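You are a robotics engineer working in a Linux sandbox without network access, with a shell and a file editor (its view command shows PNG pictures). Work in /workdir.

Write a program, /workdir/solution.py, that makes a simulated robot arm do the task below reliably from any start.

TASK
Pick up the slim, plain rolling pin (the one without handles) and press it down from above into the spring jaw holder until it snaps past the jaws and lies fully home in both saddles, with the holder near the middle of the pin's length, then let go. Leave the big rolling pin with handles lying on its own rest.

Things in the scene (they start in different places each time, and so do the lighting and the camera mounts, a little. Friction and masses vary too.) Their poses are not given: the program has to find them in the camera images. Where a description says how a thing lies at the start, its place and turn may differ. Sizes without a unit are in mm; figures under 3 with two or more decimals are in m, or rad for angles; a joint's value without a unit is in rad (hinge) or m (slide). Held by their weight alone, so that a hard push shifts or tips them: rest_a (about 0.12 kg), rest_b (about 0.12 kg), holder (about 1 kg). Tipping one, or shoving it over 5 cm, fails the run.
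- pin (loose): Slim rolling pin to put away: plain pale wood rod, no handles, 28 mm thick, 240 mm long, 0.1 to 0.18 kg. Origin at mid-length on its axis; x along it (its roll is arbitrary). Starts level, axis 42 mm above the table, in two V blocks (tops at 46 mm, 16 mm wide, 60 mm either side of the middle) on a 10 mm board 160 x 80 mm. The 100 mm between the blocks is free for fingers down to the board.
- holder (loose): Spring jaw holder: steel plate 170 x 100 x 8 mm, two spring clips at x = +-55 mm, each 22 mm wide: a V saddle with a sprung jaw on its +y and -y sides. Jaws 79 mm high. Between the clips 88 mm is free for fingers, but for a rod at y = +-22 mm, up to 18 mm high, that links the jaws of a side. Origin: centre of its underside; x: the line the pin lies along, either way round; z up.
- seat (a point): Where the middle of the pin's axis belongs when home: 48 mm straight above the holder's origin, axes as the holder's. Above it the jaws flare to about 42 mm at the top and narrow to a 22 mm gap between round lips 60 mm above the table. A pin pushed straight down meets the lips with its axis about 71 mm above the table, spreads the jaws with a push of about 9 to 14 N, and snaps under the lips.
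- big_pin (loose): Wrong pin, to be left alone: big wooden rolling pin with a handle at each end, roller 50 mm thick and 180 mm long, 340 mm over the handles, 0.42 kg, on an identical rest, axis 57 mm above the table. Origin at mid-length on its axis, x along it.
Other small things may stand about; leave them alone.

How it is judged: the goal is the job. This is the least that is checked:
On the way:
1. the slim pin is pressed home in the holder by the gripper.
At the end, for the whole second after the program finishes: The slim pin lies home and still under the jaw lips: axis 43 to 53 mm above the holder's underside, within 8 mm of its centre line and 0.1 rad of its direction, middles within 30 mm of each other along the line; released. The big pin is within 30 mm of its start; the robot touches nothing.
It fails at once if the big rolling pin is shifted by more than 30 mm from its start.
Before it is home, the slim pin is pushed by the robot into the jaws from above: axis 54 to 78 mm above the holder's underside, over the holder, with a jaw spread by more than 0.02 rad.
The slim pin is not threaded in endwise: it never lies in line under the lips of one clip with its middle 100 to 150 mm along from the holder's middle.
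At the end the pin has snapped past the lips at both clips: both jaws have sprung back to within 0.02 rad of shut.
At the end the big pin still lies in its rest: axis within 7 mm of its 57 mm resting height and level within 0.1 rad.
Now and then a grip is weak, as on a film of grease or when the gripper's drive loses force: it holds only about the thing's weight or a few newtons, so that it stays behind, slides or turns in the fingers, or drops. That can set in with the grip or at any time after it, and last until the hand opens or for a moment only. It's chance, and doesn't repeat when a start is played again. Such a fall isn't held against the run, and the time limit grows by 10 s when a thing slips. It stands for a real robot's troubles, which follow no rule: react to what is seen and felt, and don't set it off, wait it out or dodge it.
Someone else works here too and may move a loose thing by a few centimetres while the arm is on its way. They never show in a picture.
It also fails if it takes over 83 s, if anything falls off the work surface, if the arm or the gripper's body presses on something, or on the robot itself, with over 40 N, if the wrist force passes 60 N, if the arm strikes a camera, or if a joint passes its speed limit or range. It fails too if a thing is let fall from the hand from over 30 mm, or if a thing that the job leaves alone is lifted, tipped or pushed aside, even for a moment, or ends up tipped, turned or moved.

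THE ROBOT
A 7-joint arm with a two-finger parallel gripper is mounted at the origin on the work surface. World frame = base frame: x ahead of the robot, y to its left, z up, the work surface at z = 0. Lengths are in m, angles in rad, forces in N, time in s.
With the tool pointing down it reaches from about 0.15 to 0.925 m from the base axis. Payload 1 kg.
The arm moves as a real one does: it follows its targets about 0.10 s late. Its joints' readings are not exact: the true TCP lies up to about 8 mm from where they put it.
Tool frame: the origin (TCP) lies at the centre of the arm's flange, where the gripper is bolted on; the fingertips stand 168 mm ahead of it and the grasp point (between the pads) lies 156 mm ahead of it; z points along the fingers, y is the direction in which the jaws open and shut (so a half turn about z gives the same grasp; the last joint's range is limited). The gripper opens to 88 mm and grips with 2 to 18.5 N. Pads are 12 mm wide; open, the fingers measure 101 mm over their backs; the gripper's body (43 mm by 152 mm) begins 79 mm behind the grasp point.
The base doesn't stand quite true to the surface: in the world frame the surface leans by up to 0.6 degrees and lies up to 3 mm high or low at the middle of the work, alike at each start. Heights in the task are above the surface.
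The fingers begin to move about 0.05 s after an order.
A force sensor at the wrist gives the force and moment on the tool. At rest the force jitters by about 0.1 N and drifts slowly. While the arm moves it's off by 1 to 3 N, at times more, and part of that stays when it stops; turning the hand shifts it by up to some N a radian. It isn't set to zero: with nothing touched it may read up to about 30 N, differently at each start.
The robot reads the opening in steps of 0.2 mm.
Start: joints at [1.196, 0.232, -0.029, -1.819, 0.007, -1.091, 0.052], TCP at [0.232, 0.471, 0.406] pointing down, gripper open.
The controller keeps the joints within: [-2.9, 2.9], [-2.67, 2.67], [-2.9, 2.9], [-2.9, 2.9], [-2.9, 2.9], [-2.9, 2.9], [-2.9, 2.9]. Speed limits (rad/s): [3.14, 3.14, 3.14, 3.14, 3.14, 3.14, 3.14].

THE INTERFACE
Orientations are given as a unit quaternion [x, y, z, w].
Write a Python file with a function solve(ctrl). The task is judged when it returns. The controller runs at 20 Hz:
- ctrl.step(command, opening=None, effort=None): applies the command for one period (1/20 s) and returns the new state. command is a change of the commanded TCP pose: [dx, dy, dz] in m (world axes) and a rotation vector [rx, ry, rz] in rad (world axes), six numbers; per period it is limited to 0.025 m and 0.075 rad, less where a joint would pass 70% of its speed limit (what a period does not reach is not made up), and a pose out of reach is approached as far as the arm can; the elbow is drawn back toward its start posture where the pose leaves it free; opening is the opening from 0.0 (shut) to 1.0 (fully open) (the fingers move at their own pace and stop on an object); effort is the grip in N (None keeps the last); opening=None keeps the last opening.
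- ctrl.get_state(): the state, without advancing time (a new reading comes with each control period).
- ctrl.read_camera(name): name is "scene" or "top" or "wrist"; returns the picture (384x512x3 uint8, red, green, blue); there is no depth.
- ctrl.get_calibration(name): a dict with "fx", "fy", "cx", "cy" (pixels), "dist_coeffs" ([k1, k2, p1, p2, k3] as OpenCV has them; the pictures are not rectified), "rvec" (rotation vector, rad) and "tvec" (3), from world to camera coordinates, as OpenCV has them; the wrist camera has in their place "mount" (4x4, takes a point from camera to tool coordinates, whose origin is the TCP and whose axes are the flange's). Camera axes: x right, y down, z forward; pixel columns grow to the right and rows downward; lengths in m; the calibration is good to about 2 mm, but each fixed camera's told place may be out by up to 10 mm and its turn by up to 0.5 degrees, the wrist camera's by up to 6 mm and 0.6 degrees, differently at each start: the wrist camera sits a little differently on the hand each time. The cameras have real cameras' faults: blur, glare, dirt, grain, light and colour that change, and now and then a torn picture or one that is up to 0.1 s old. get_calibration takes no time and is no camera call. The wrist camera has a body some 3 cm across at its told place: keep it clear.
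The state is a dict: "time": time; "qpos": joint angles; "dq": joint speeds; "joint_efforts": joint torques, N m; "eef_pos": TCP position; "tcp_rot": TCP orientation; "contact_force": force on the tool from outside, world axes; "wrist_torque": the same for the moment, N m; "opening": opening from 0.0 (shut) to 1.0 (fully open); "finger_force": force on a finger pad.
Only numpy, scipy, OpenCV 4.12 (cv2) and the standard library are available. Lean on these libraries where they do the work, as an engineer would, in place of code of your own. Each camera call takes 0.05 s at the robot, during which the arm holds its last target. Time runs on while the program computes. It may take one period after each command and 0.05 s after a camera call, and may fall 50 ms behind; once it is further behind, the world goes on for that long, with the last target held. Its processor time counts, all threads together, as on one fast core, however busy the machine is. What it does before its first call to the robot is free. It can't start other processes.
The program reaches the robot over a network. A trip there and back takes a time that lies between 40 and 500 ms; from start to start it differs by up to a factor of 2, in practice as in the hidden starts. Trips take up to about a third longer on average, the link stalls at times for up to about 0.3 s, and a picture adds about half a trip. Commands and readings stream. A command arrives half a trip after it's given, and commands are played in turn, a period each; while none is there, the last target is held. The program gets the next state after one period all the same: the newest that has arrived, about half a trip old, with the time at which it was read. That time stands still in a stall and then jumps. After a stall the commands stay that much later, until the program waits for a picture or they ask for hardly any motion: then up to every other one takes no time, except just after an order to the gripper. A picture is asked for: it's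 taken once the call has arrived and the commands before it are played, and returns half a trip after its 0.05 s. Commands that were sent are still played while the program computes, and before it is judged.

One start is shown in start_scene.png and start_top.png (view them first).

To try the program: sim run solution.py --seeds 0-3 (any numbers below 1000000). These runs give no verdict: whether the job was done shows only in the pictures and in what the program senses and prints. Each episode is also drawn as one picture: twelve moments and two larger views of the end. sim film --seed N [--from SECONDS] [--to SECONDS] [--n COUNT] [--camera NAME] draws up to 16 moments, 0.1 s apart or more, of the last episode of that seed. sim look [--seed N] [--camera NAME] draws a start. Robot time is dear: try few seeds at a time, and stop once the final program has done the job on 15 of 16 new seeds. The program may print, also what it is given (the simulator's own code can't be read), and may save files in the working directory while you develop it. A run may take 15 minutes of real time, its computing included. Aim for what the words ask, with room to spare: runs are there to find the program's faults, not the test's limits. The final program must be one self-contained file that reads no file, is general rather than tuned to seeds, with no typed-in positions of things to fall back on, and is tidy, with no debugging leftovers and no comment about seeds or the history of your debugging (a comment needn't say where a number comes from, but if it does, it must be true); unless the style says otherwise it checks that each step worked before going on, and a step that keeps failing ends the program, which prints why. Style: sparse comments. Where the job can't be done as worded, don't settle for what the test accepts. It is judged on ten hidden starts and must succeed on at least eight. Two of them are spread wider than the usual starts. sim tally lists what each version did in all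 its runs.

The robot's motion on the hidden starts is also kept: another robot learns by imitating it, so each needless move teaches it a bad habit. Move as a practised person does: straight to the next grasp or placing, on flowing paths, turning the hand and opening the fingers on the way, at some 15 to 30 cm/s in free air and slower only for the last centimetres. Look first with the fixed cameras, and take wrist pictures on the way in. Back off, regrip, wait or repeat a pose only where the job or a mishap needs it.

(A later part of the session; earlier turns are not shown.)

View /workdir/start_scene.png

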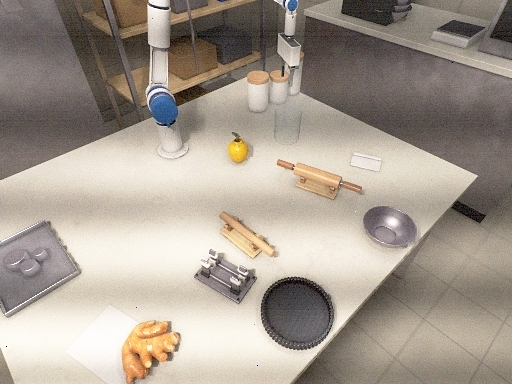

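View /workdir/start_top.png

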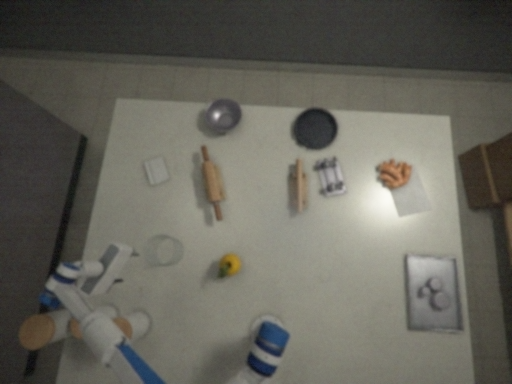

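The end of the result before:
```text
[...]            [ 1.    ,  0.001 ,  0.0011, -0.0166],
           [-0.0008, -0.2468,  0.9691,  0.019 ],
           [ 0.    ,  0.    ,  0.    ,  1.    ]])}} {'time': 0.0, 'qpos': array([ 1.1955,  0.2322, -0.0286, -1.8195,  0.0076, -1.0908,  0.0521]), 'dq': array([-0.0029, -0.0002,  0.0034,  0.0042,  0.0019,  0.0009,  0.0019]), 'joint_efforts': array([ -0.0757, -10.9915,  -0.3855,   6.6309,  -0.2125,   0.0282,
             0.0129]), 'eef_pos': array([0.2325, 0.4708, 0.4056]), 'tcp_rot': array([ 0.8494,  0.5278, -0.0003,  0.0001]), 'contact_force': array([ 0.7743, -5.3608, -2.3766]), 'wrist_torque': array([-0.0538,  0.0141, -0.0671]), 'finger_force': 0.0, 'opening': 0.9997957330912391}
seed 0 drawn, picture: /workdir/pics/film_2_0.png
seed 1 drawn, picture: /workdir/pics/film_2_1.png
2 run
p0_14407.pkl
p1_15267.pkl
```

```bash
cd /workdir; cat > dev/probe.py <<'E'
import numpy as np, pickle, time, os
def solve(ctrl):
    d={'cal':{n:ctrl.get_calibration(n) for n in ('scene','top','wrist')},'state':ctrl.get_state(),'img':{}}
    for n in ('scene','top','wrist'):
        d['img'].setdefault(n,[]).append(ctrl.read_camera(n))
    k='%08x'%(hash(tuple(d['cal']['top']['tvec']))&0xffffffff)
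    print('KEY',k)
    pickle.dump(d,open(f'/workdir/data/k{k}.pkl','wb'))
E
mv data/p0* data/s1.pkl; mv data/p1* data/s0.pkl
sim run dev/probe.py --seeds 2-13 > log.txt; awk '/^seed [0-9]+: /{s=$2; sub(":","",s)} /KEY/{system("mv data/k"$2".pkl data/s"s".pkl")}' log.txt; ls data; grep ran log.txt
python3 -c "
import pickle,numpy as np,cv2
np.set_printoptions(precision=4,suppress=True,linewidth=200)
D=[pickle.load(open(f'data/s{i}.pkl','rb')) for i in range(14)]
for d in D:
  o=[]
  for n in ('scene','top'):
    c=d['cal'][n];R=cv2.Rodrigues(c['rvec'])[0];o+=[c['fx'],c['cx'],-R.T@c['tvec']]
  print(*o,d['cal']['wrist']['fx'],d['cal']['wrist']['mount'][:3,3],d['cal']['wrist']['mount'][:3,2])
for n in ('scene','top','wrist'):
  im=[d['img'][n][0][...,::-1] for d in D[2:]]
  cv2.imwrite(f'm_{n}.png',np.vstack([np.hstack(im[i*3:i*3+3]) for i in range(4)]))
"
```

View /workdir/m_scene.png

View /workdir/m_top.png

View /workdir/m_wrist.png

```text
s0.pkl
s1.pkl
s10.pkl
s11.pkl
s12.pkl
s13.pkl
s2.pkl
s3.pkl
s4.pkl
s5.pkl
s6.pkl
s7.pkl
s8.pkl
s9.pkl
seed 2: ran (2.71 s)
seed 3: ran (2.99 s)
seed 4: ran (2.76 s)
seed 5: ran (2.44 s)
seed 6: ran (2.75 s)
seed 7: ran (2.56 s)
seed 8: ran (2.46 s)
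seed 9: ran (3.28 s)
seed 10: ran (2.93 s)
seed 11: ran (2.94 s)
seed 12: ran (2.7 s)
seed 13: ran (2.58 s)
324.48 257.34000000000003 [ 1.1176 -0.5346  0.8772] 277.78133333333335 269.644 [0.2977 0.0029 1.1954] 389.408 [ 0.0657 -0.0166  0.019 ] [-0.2468  0.0011  0.9691]
324.48 257.34000000000003 [ 1.1034 -0.5127  0.8738] 277.78133333333335 269.644 [0.2919 0.0249 1.174 ] 389.408 [ 0.0657 -0.0166  0.019 ] [-0.2468  0.0011  0.9691]
324.48 257.34000000000003 [ 1.0887 -0.5052  0.8679] 277.78133333333335 269.644 [ 0.2933 -0.0056  1.1799] 389.408 [ 0.0657 -0.0166  0.019 ] [-0.2468  0.0011  0.9691]
324.48 257.34000000000003 [ 1.1071 -0.5045  0.8687] 277.78133333333335 269.644 [ 0.3219 -0.0087  1.2118] 389.408 [ 0.0657 -0.0166  0.019 ] [-0.2468  0.0011  0.9691]
324.48 257.34000000000003 [ 1.1301 -0.515   0.8663] 277.78133333333335 269.644 [ 0.3096 -0.0047  1.1961] 389.408 [ 0.0657 -0.0166  0.019 ] [-0.2468  0.0011  0.9691]
324.48 257.34000000000003 [ 1.1316 -0.5109  0.872 ] 277.78133333333335 269.644 [0.298  0.0028 1.205 ] 389.408 [ 0.0657 -0.0166  0.019 ] [-0.2468  0.0011  0.9691]
324.48 257.34000000000003 [ 1.1206 -0.5032  0.8815] 277.78133333333335 269.644 [0.2879 0.0086 1.1746] 389.408 [ 0.0657 -0.0166  0.019 ] [-0.2468  0.0011  0.9691]
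324.48 257.34000000000003 [ 1.0915 -0.525   0.8501] 277.78133333333335 269.644 [0.2758 0.0021 1.1838] 389.408 [ 0.0657 -0.0166  0.019 ] [-0.2468  0.0011  0.9691]
324.48 257.34000000000003 [ 1.1192 -0.4932  0.8683] 277.78133333333335 269.644 [0.2941 0.0154 1.2118] 389.408 [ 0.0657 -0.0166  0.019 ] [-0.2468  0.0011  0.9691]
324.48 257.34000000000003 [ 1.0863 -0.5124  0.8788] 277.78133333333335 269.644 [0.3114 0.0002 1.1929] 389.408 [ 0.0657 -0.0166  0.0191] [-0.2468  0.0011  0.9691]
324.48 257.34000000000003 [ 1.1281 -0.5178  0.8535] 277.78133333333335 269.644 [ 0.2908 -0.0063  1.1958] 389.408 [ 0.0657 -0.0166  0.019 ] [-0.2468  0.0011  0.9691]
324.48 257.34000000000003 [ 1.0988 -0.5185  0.8822] 277.78133333333335 269.644 [0.3034 0.0043 1.2099] 389.408 [ 0.0657 -0.0166  0.0191] [-0.2468  0.0011  0.9691]
324.48 257.34000000000003 [ 1.1289 -0.5012  0.8525] 277.78133333333335 269.644 [0.3002 0.0172 1.18  ] 389.408 [ 0.0657 -0.0166  0.019 ] [-0.2468  0.0011  0.9691]
324.48 257.34000000000003 [ 1.0879 -0.4993  0.8521] 277.78133333333335 269.644 [0.3182 0.0151 1.2063] 389.408 [ 0.0657 -0.0166  0.0191] [-0.2468  0.0011  0.9691]
```

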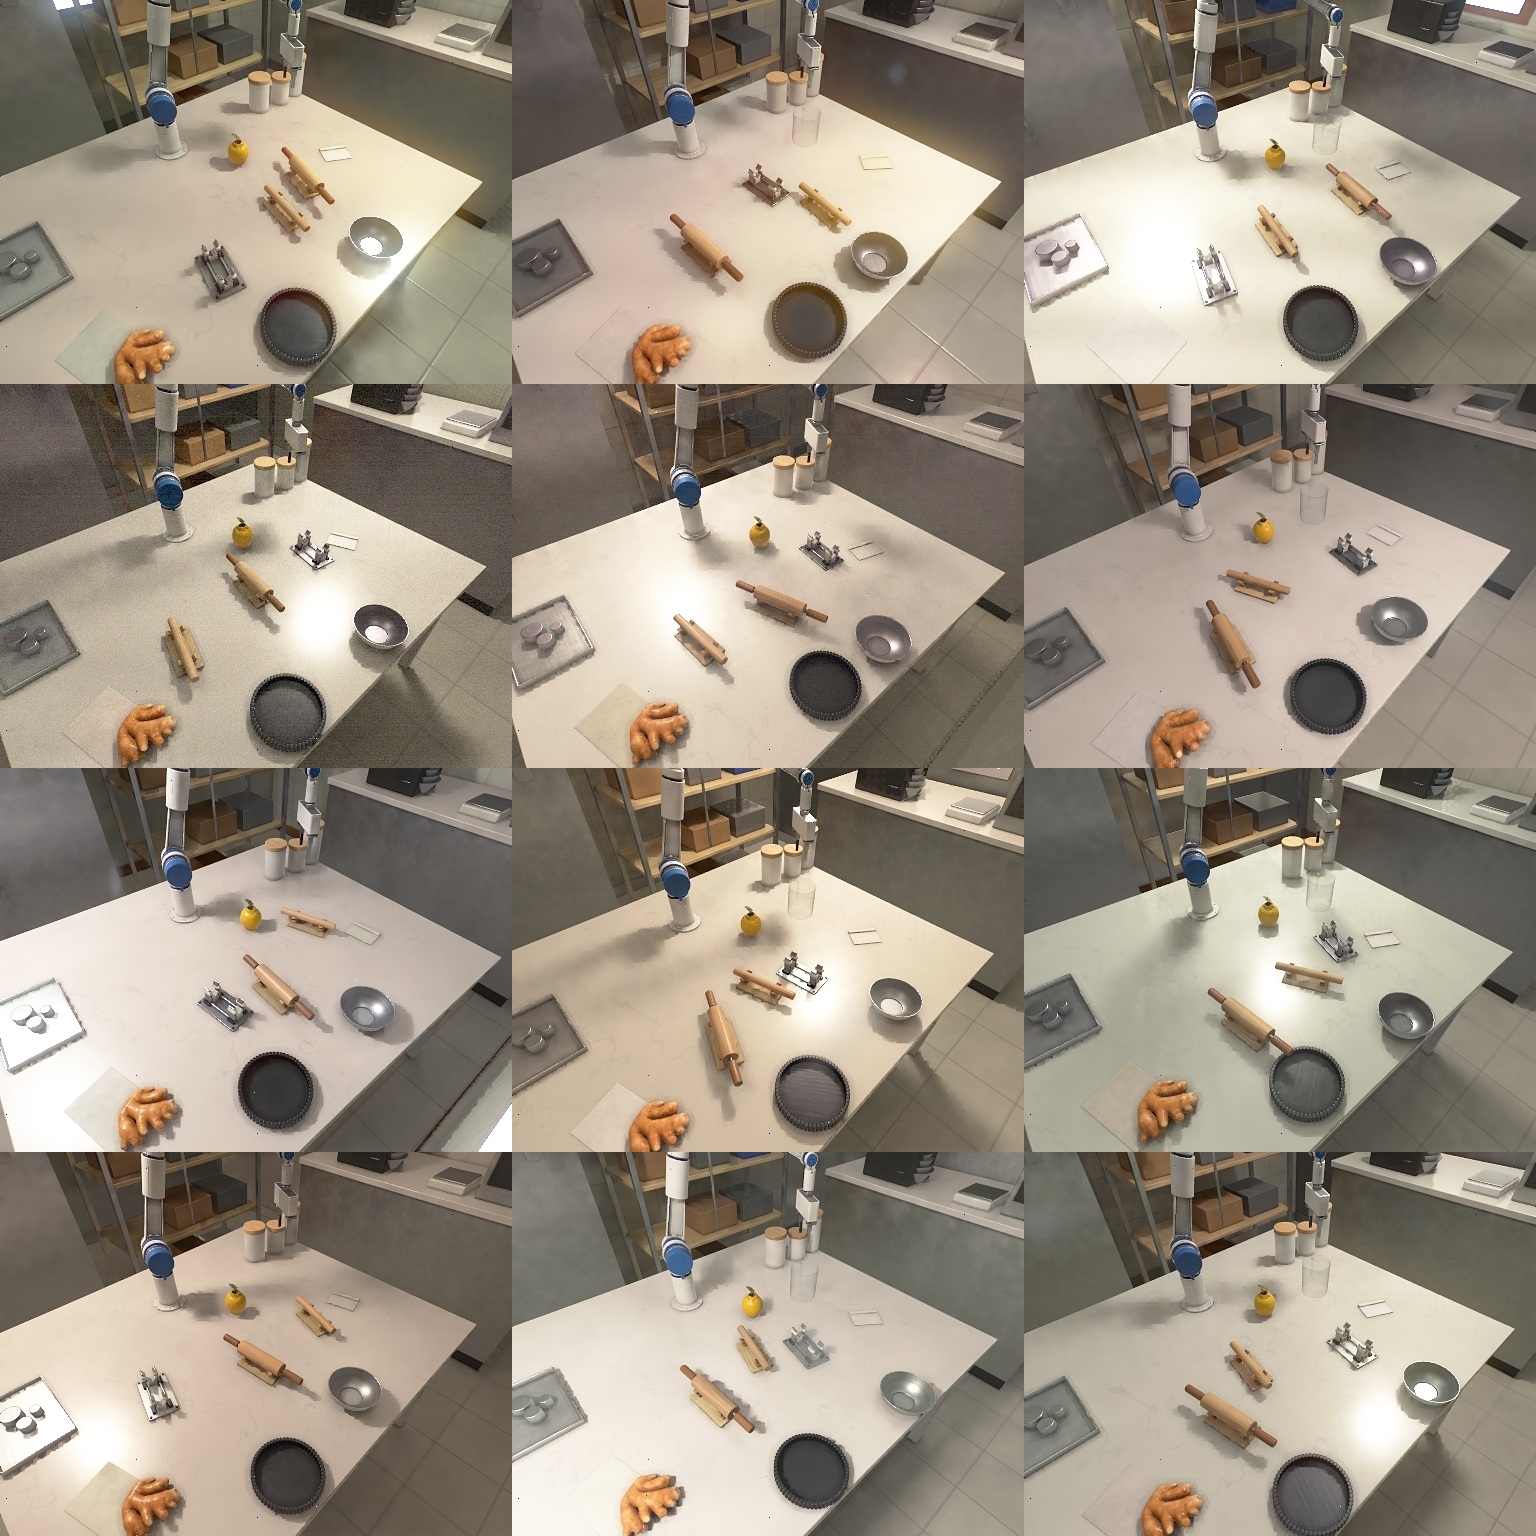

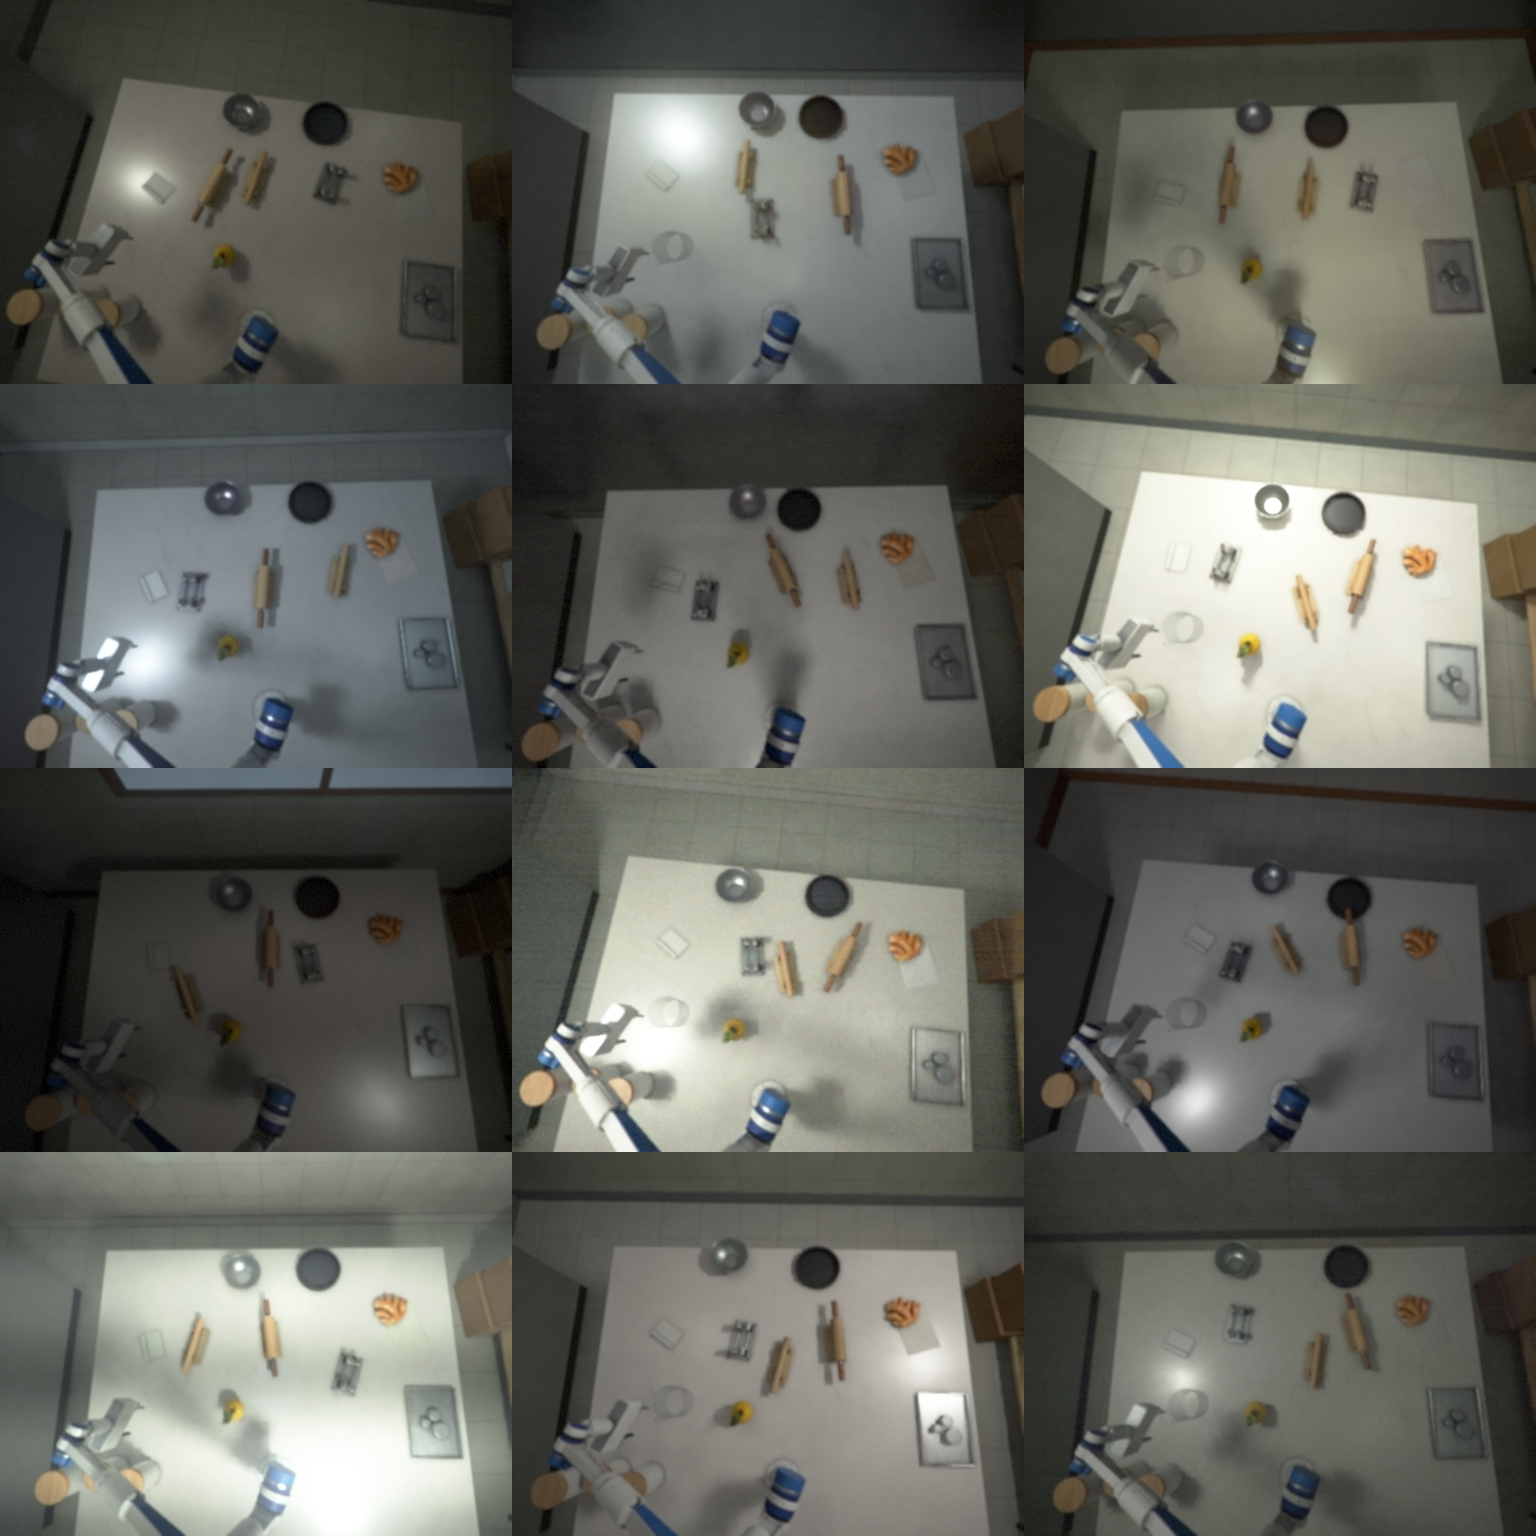

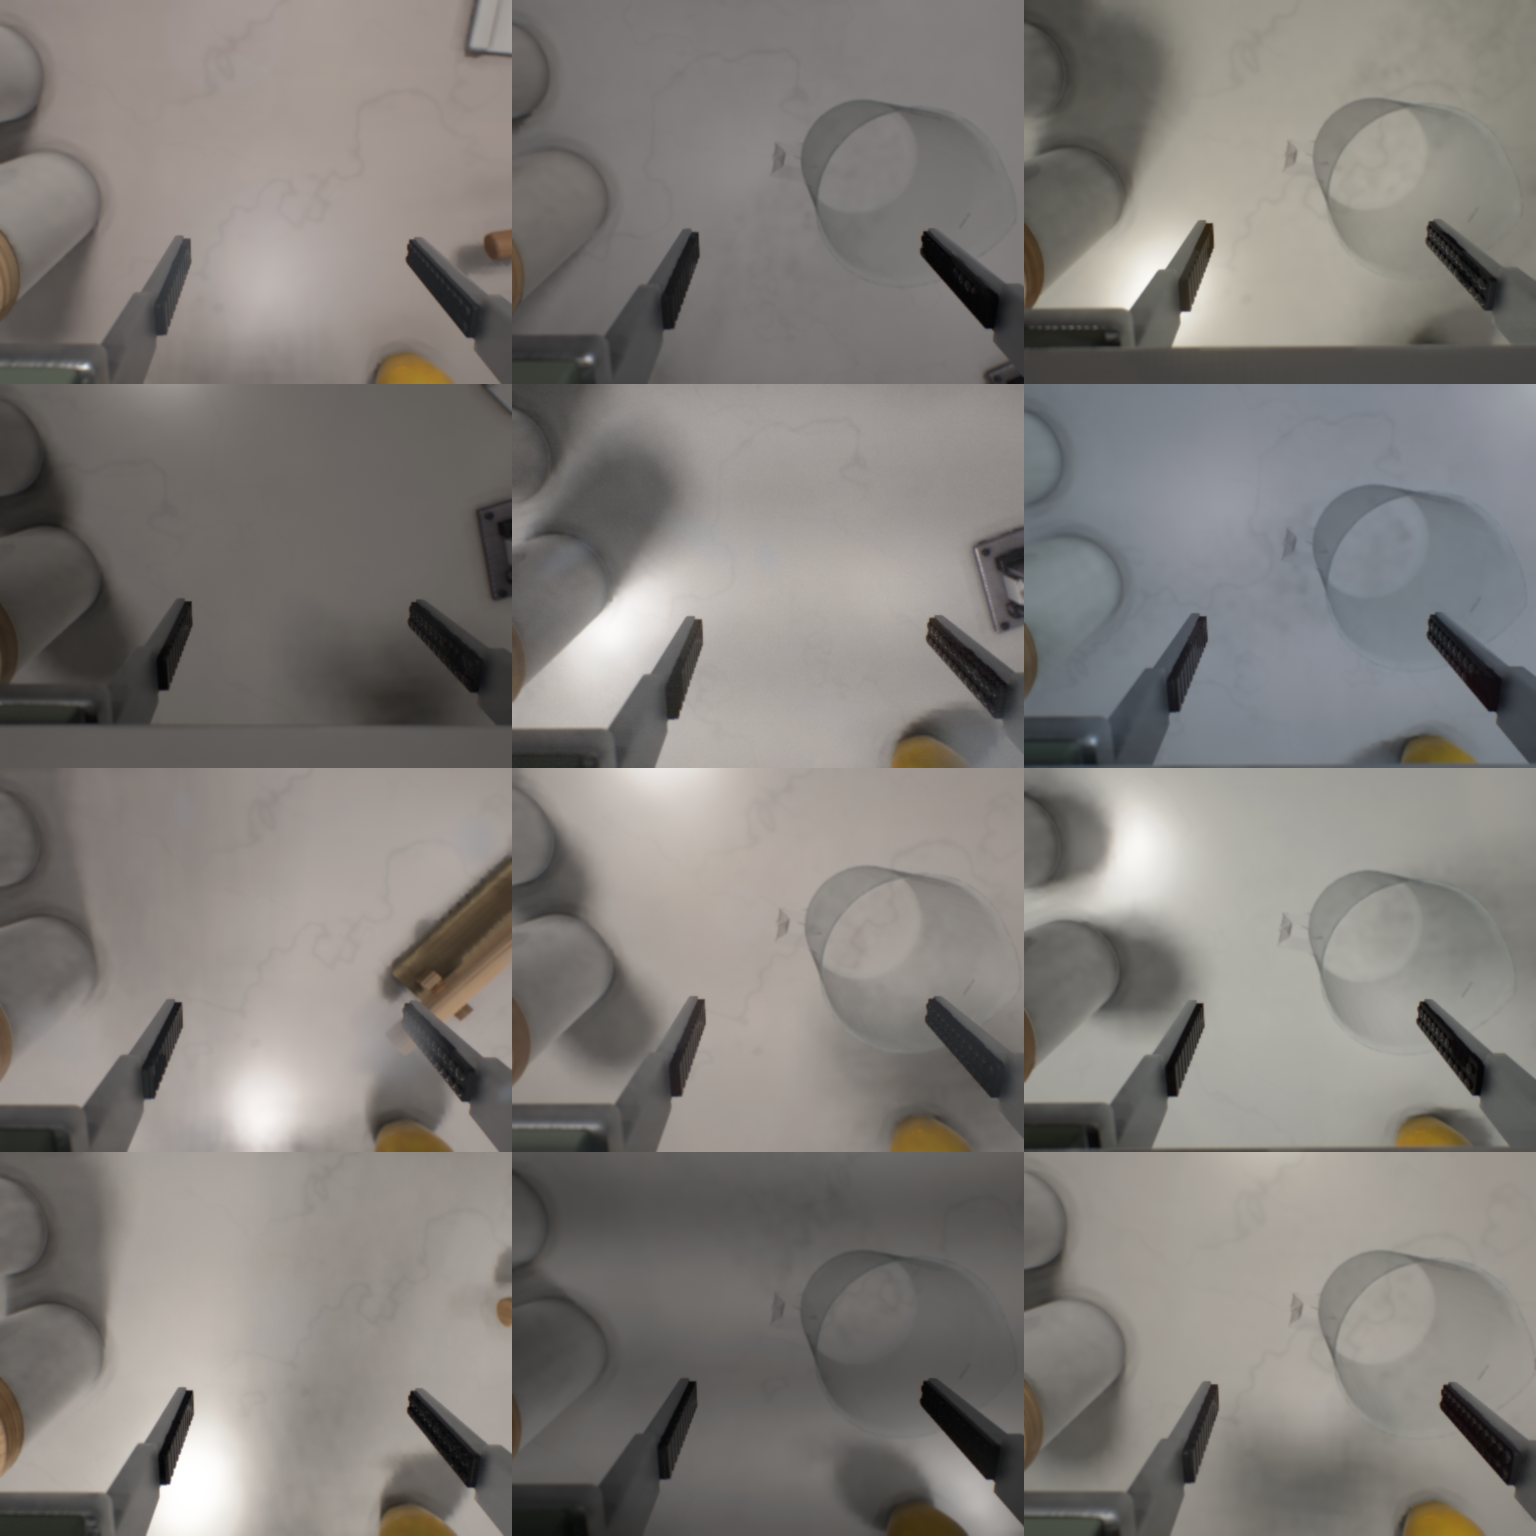

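```bash
cd /workdir; cat > dev/rect.py <<'E'
import pickle,numpy as np,cv2,sys
def rect(d,n,z,res=0.002):
    c=d['cal'][n];K=np.array([[c['fx'],0,c['cx']],[0,c['fy'],c['cy']],[0,0,1]])
    xs=np.arange(0.85,0.2,-res);ys=np.arange(0.5,-0.5,-res)
    X,Y=np.meshgrid(xs,ys,indexing='ij')
    P=np.stack([X,Y,X*0+z],-1).reshape(-1,3)
    uv=cv2.projectPoints(P,c['rvec'],c['tvec'],K,c['dist_coeffs'])[0].reshape(*X.shape,2).astype('f')
    return cv2.remap(d['img'][n][0],uv,None,cv2.INTER_CUBIC)[...,::-1]
rows=[]
for s in (2,4,12):
    d=pickle.load(open(f'data/s{s}.pkl','rb'))
    rows.append(np.hstack([rect(d,'scene',0.008),rect(d,'top',0.008),rect(d,'scene',0.042)]))
cv2.imwrite('m.png',np.vstack(rows))
E
python3 dev/rect.py
```

View /workdir/m.png

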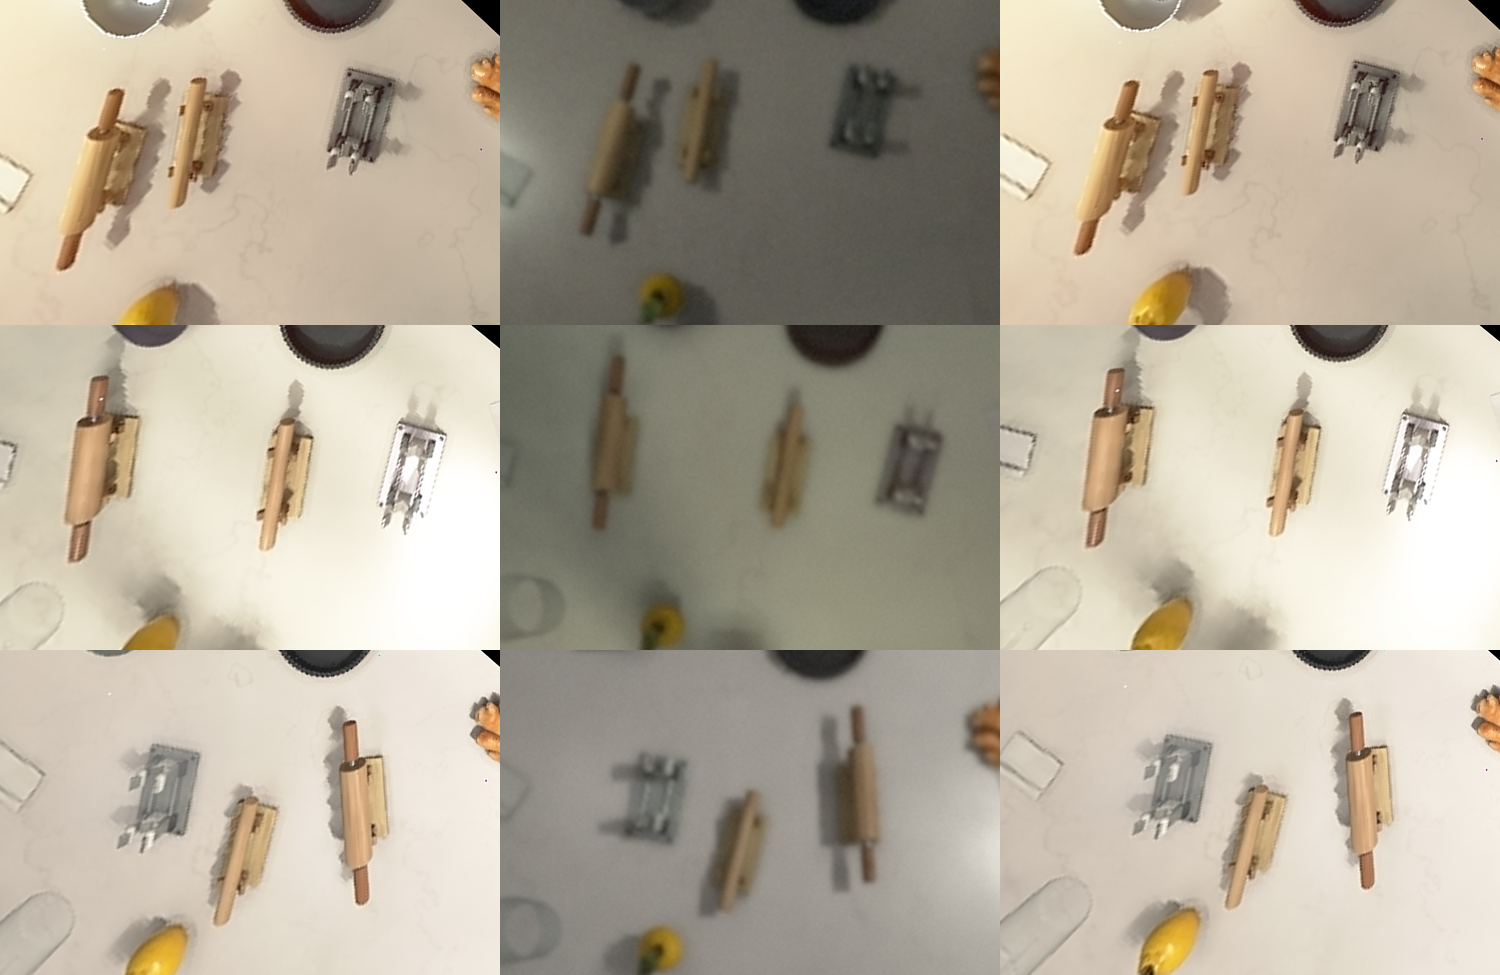

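```bash
cd /workdir; cat > dev/hover.py <<'E'
import numpy as np, pickle
from scipy.spatial.transform import Rotation as Rot
def solve(ctrl):
    s=ctrl.get_state(); p=np.array(s['eef_pos']); R=Rot.from_quat(s['tcp_rot']); log=[];pics=[]
    def go(q,yaw,v=0.25,op=None,pitch=0):
        nonlocal p,R
        R1=Rot.from_euler('z',yaw)*Rot.from_euler('y',pitch)*Rot.from_euler('x',np.pi)
        q=np.array(q)-R1.apply([0,0,0.156])
        w=(R1*R.inv()).as_rotvec();d=q-p
        n=int(max(np.linalg.norm(d)/v,np.linalg.norm(w)/0.8,0.5)*20)+1
        u=np.diff(0.5-0.5*np.cos(np.linspace(0,np.pi,n+1)))
        for k in list(u)+[0]*3:
            p=p+d*k;log.append((p.copy(),ctrl.step(np.r_[d*k,w*k],op)))
        R=R1
        im=ctrl.read_camera('wrist');st=ctrl.get_state();pics.append((im,st));print(st['time'],(st['eef_pos']-p)*1000,(Rot.from_quat(st['tcp_rot'])*R.inv()).as_rotvec(),st['contact_force'],st['opening'])
    go([0.60,0.10,0.22],-0.144)
    go([0.586,0.10,0.14],-0.144)
    go([0.618,-0.222,0.20],-0.2)
    go([0.618,-0.222,0.12],-0.2)
    go([0.618,-0.16,0.12],-0.2)
    go([0.618,-0.222,0.12],-0.2+1.57)
    go([0.618,-0.222,0.12],-0.2,op=0.32)
    go([0.618,-0.222,0.12],-0.2,pitch=0.6,op=1)
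    pickle.dump(dict(log=log,pics=pics,cal=ctrl.get_calibration('wrist')),open('/workdir/data/hover.pkl','wb'))
E
sim run dev/hover.py --seeds 2; python3 -c "
import pickle,numpy as np,cv2
d=pickle.load(open('data/hover.pkl','rb'))
im=[cv2.resize(p[0][...,::-1],None,fx=1.75,fy=1.75,interpolation=cv2.INTER_CUBIC) for p in d['pics']]
cv2.imwrite('m.png',np.vstack([np.hstack(im[i*2:i*2+2]) for i in range(2)]))
cv2.imwrite('m2.png',np.vstack([np.hstack(im[i*2:i*2+2]) for i in range(2,4)]))
np.set_printoptions(precision=4,suppress=True,linewidth=200)
for p,s in d['log'][30:75]: print(round(s['time'],3),p,s['eef_pos'],s['contact_force'])
"
```

View /workdir/m.png

View /workdir/m2.png

```text
seed 2: ran (16.5 s)
  peaks (forces smoothed over 0.04 s; joint_speed as a share of its limit): {'wrist_N': 0.59, 'joint_speed': 0.45}; upsets: ['holder was moved 19 mm at 5.1 s']
  printed:
    2.6083 [0.32640393 0.38574757 0.18941084] [-0.0002076  -0.00027145  0.00059098] [-0.71233661 -2.21585648 -8.23369611] 0.9997957330912391
    3.825 [ 0.30901932 -0.16105931  0.00788082] [-0.0004033  -0.00027981 -0.0001969 ] [-0.71863499 -2.32327893 -7.57529157] 0.9997957330912391
    5.8333 [0.28451939 0.6757953  0.00231164] [ 0.0002211  -0.00025552  0.00164188] [-0.69419034 -2.39567467 -7.58390737] 0.9997957330912391
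    7.0333 [ 0.26721674 -0.26081796 -0.12447053] [-1.59462588e-04 -9.31322169e-05 -2.84267282e-05] [-0.76277816 -2.12510576 -7.81289765] 0.9997957330912391
    8.225 [0.22965611 0.47907895 0.35569287] [-0.0004067  -0.0006006   0.00090148] [-0.8356259  -2.57368155 -7.91300453] 0.9997957330912391
    10.9167 [-0.16530025 -0.28177522  0.4954049 ] [ 0.0006329  -0.00057727 -0.00014836] [-0.10337348 -2.13184432 -7.77276379] 0.9997957330912391
    13.6 [ 0.48067239 -0.07996684  0.06469596] [-4.29720550e-04 -4.40400722e-05  1.52664575e-04] [-0.96772869 -2.55188412 -7.89906244] 0.3201316386745347
    15.0583 [-0.39702759 -0.12934331 -0.09280631] [ 2.57252603e-05  3.34666236e-04 -1.10244079e-04] [-0.73147    -2.18263328 -8.02362734] 0.9997957330912391
seed 2 drawn, picture: /workdir/pics/film_15_2.png
1 run
1.417 [0.5412 0.1593 0.3807] [0.4457 0.2531 0.3893] [  0.6278  -3.5687 -10.9889]
1.45 [0.5509 0.1495 0.38  ] [0.4547 0.2441 0.3886] [-0.2817 -1.7483 -9.714 ]
1.517 [0.5599 0.1405 0.3792] [0.4723 0.2262 0.3872] [ 0.9267 -1.61   -9.205 ]
1.542 [0.5681 0.1322 0.3786] [0.4788 0.2197 0.3867] [-0.6195 -1.1667 -9.7668]
1.6 [0.5754 0.1248 0.378 ] [0.4935 0.2047 0.3855] [-0.1679 -0.9919 -8.4817]
1.65 [0.5818 0.1184 0.3775] [0.5056 0.1924 0.3845] [-0.7903 -2.0403 -8.1596]
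1.708 [0.5873 0.1128 0.377 ] [0.5192 0.1786 0.3834] [ 0.5957 -2.7128 -9.3088]
1.758 [0.5918 0.1082 0.3767] [0.5302 0.1675 0.3825] [ 0.4424 -3.8101 -8.3829]
1.808 [0.5954 0.1046 0.3764] [0.5406 0.1569 0.3816] [ 0.1944 -1.6919 -9.2144]
1.858 [0.5979 0.1021 0.3762] [0.5502 0.1471 0.3808] [-0.35   -2.7299 -8.5616]
1.908 [0.5995 0.1005 0.376 ] [0.5591 0.1381 0.3801] [-1.4554 -2.918  -6.5   ]
1.958 [0.6   0.1   0.376] [0.5673 0.1296 0.3795] [-1.3951 -2.3634 -7.5921]
2.008 [0.6   0.1   0.376] [0.5745 0.1216 0.3789] [-2.1843 -1.5122 -8.8421]
2.067 [0.6   0.1   0.376] [0.5819 0.1132 0.3785] [ 0.1853 -2.9751 -8.7814]
2.1 [0.6   0.1   0.376] [0.5855 0.1093 0.3782] [-0.132  -2.3864 -8.4368]
2.667 [0.5997 0.1    0.3744] [0.6003 0.1003 0.3764] [-0.8713 -2.3819 -8.1937]
2.717 [0.5989 0.1    0.3697] [0.6003 0.1003 0.3764] [-0.7172 -2.4376 -8.1495]
2.758 [0.5976 0.1    0.3622] [0.6003 0.1003 0.3765] [-0.4965 -2.2456 -8.0721]
2.808 [0.5959 0.1    0.3526] [0.6003 0.1003 0.3766] [-0.6005 -2.4748 -7.8719]
2.858 [0.594  0.1    0.3417] [0.6002 0.1003 0.3765] [-0.7846 -2.2917 -8.1751]
2.9 [0.592  0.1    0.3303] [0.6001 0.1003 0.3765] [-0.804  -2.3054 -8.2101]
2.942 [0.5901 0.1    0.3194] [0.6001 0.1002 0.3764] [-0.767  -2.198  -8.2433]
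2.992 [0.5884 0.1    0.3098] [0.6001 0.1    0.376 ] [-0.2343 -2.6304 -7.8376]
3.058 [0.5871 0.1    0.3023] [0.5998 0.0998 0.3739] [-0.9687 -2.6839 -7.3288]
3.117 [0.5863 0.1    0.2976] [0.5987 0.0998 0.3692] [-0.2725 -2.0087 -7.1737]
3.167 [0.586 0.1   0.296] [0.5973 0.0997 0.3619] [-0.1239 -2.2894 -7.2064]
3.208 [0.586 0.1   0.296] [0.5958 0.0997 0.354 ] [-0.8437 -3.1398 -7.6348]
3.258 [0.586 0.1   0.296] [0.5938 0.0997 0.3433] [-1.1202 -2.9417 -8.8317]
3.308 [0.586 0.1   0.296] [0.5918 0.0996 0.3327] [-0.1419 -3.5429 -7.5145]
3.875 [0.5861 0.0989 0.2962] [0.5863 0.0998 0.2961] [-0.7642 -2.1725 -7.5638]
3.933 [0.5864 0.0957 0.2968] [0.5862 0.0998 0.2962] [-0.6652 -2.2502 -7.6635]
3.975 [0.587  0.0903 0.2978] [0.5862 0.0998 0.2963] [-0.709  -2.2724 -7.5285]
4.025 [0.5877 0.0829 0.2992] [0.5862 0.0997 0.2963] [-0.7145 -2.4377 -7.767 ]
4.083 [0.5886 0.0735 0.3009] [0.5861 0.0998 0.2963] [-0.573  -2.4713 -7.6669]
4.125 [0.5897 0.0623 0.303 ] [0.5861 0.0998 0.2963] [-0.6672 -2.5094 -7.5821]
4.158 [0.591  0.0495 0.3054] [0.5861 0.0997 0.2964] [-0.9804 -2.1905 -7.442 ]
4.225 [0.5924 0.0351 0.3081] [0.5861 0.0992 0.2965] [-0.6037 -1.8302 -7.6757]
4.267 [0.594  0.0195 0.311 ] [0.5863 0.098  0.2967] [-0.0973 -2.0525 -7.9408]
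4.333 [0.5957 0.0028 0.3141] [0.5867 0.0942 0.2974] [ 0.0959 -1.6343 -8.2724]
4.383 [ 0.5974 -0.0148  0.3174] [0.5872 0.0888 0.2984] [-1.4075 -1.7275 -8.2014]
4.425 [ 0.5992 -0.033   0.3208] [0.5879 0.0825 0.2997] [-1.6536 -1.7831 -8.2816]
4.458 [ 0.6011 -0.0516  0.3243] [0.5884 0.0763 0.3007] [-1.2199 -1.1221 -7.6821]
4.525 [ 0.6029 -0.0704  0.3277] [0.5893 0.0614 0.303 ] [-2.1689 -1.7098 -7.2444]
4.567 [ 0.6048 -0.089   0.3312] [0.5901 0.0506 0.3047] [ 0.2046 -1.2775 -8.4702]
4.625 [ 0.6066 -0.1072  0.3346] [0.5916 0.034  0.3077] [-1.0978 -2.996  -7.1862]
```

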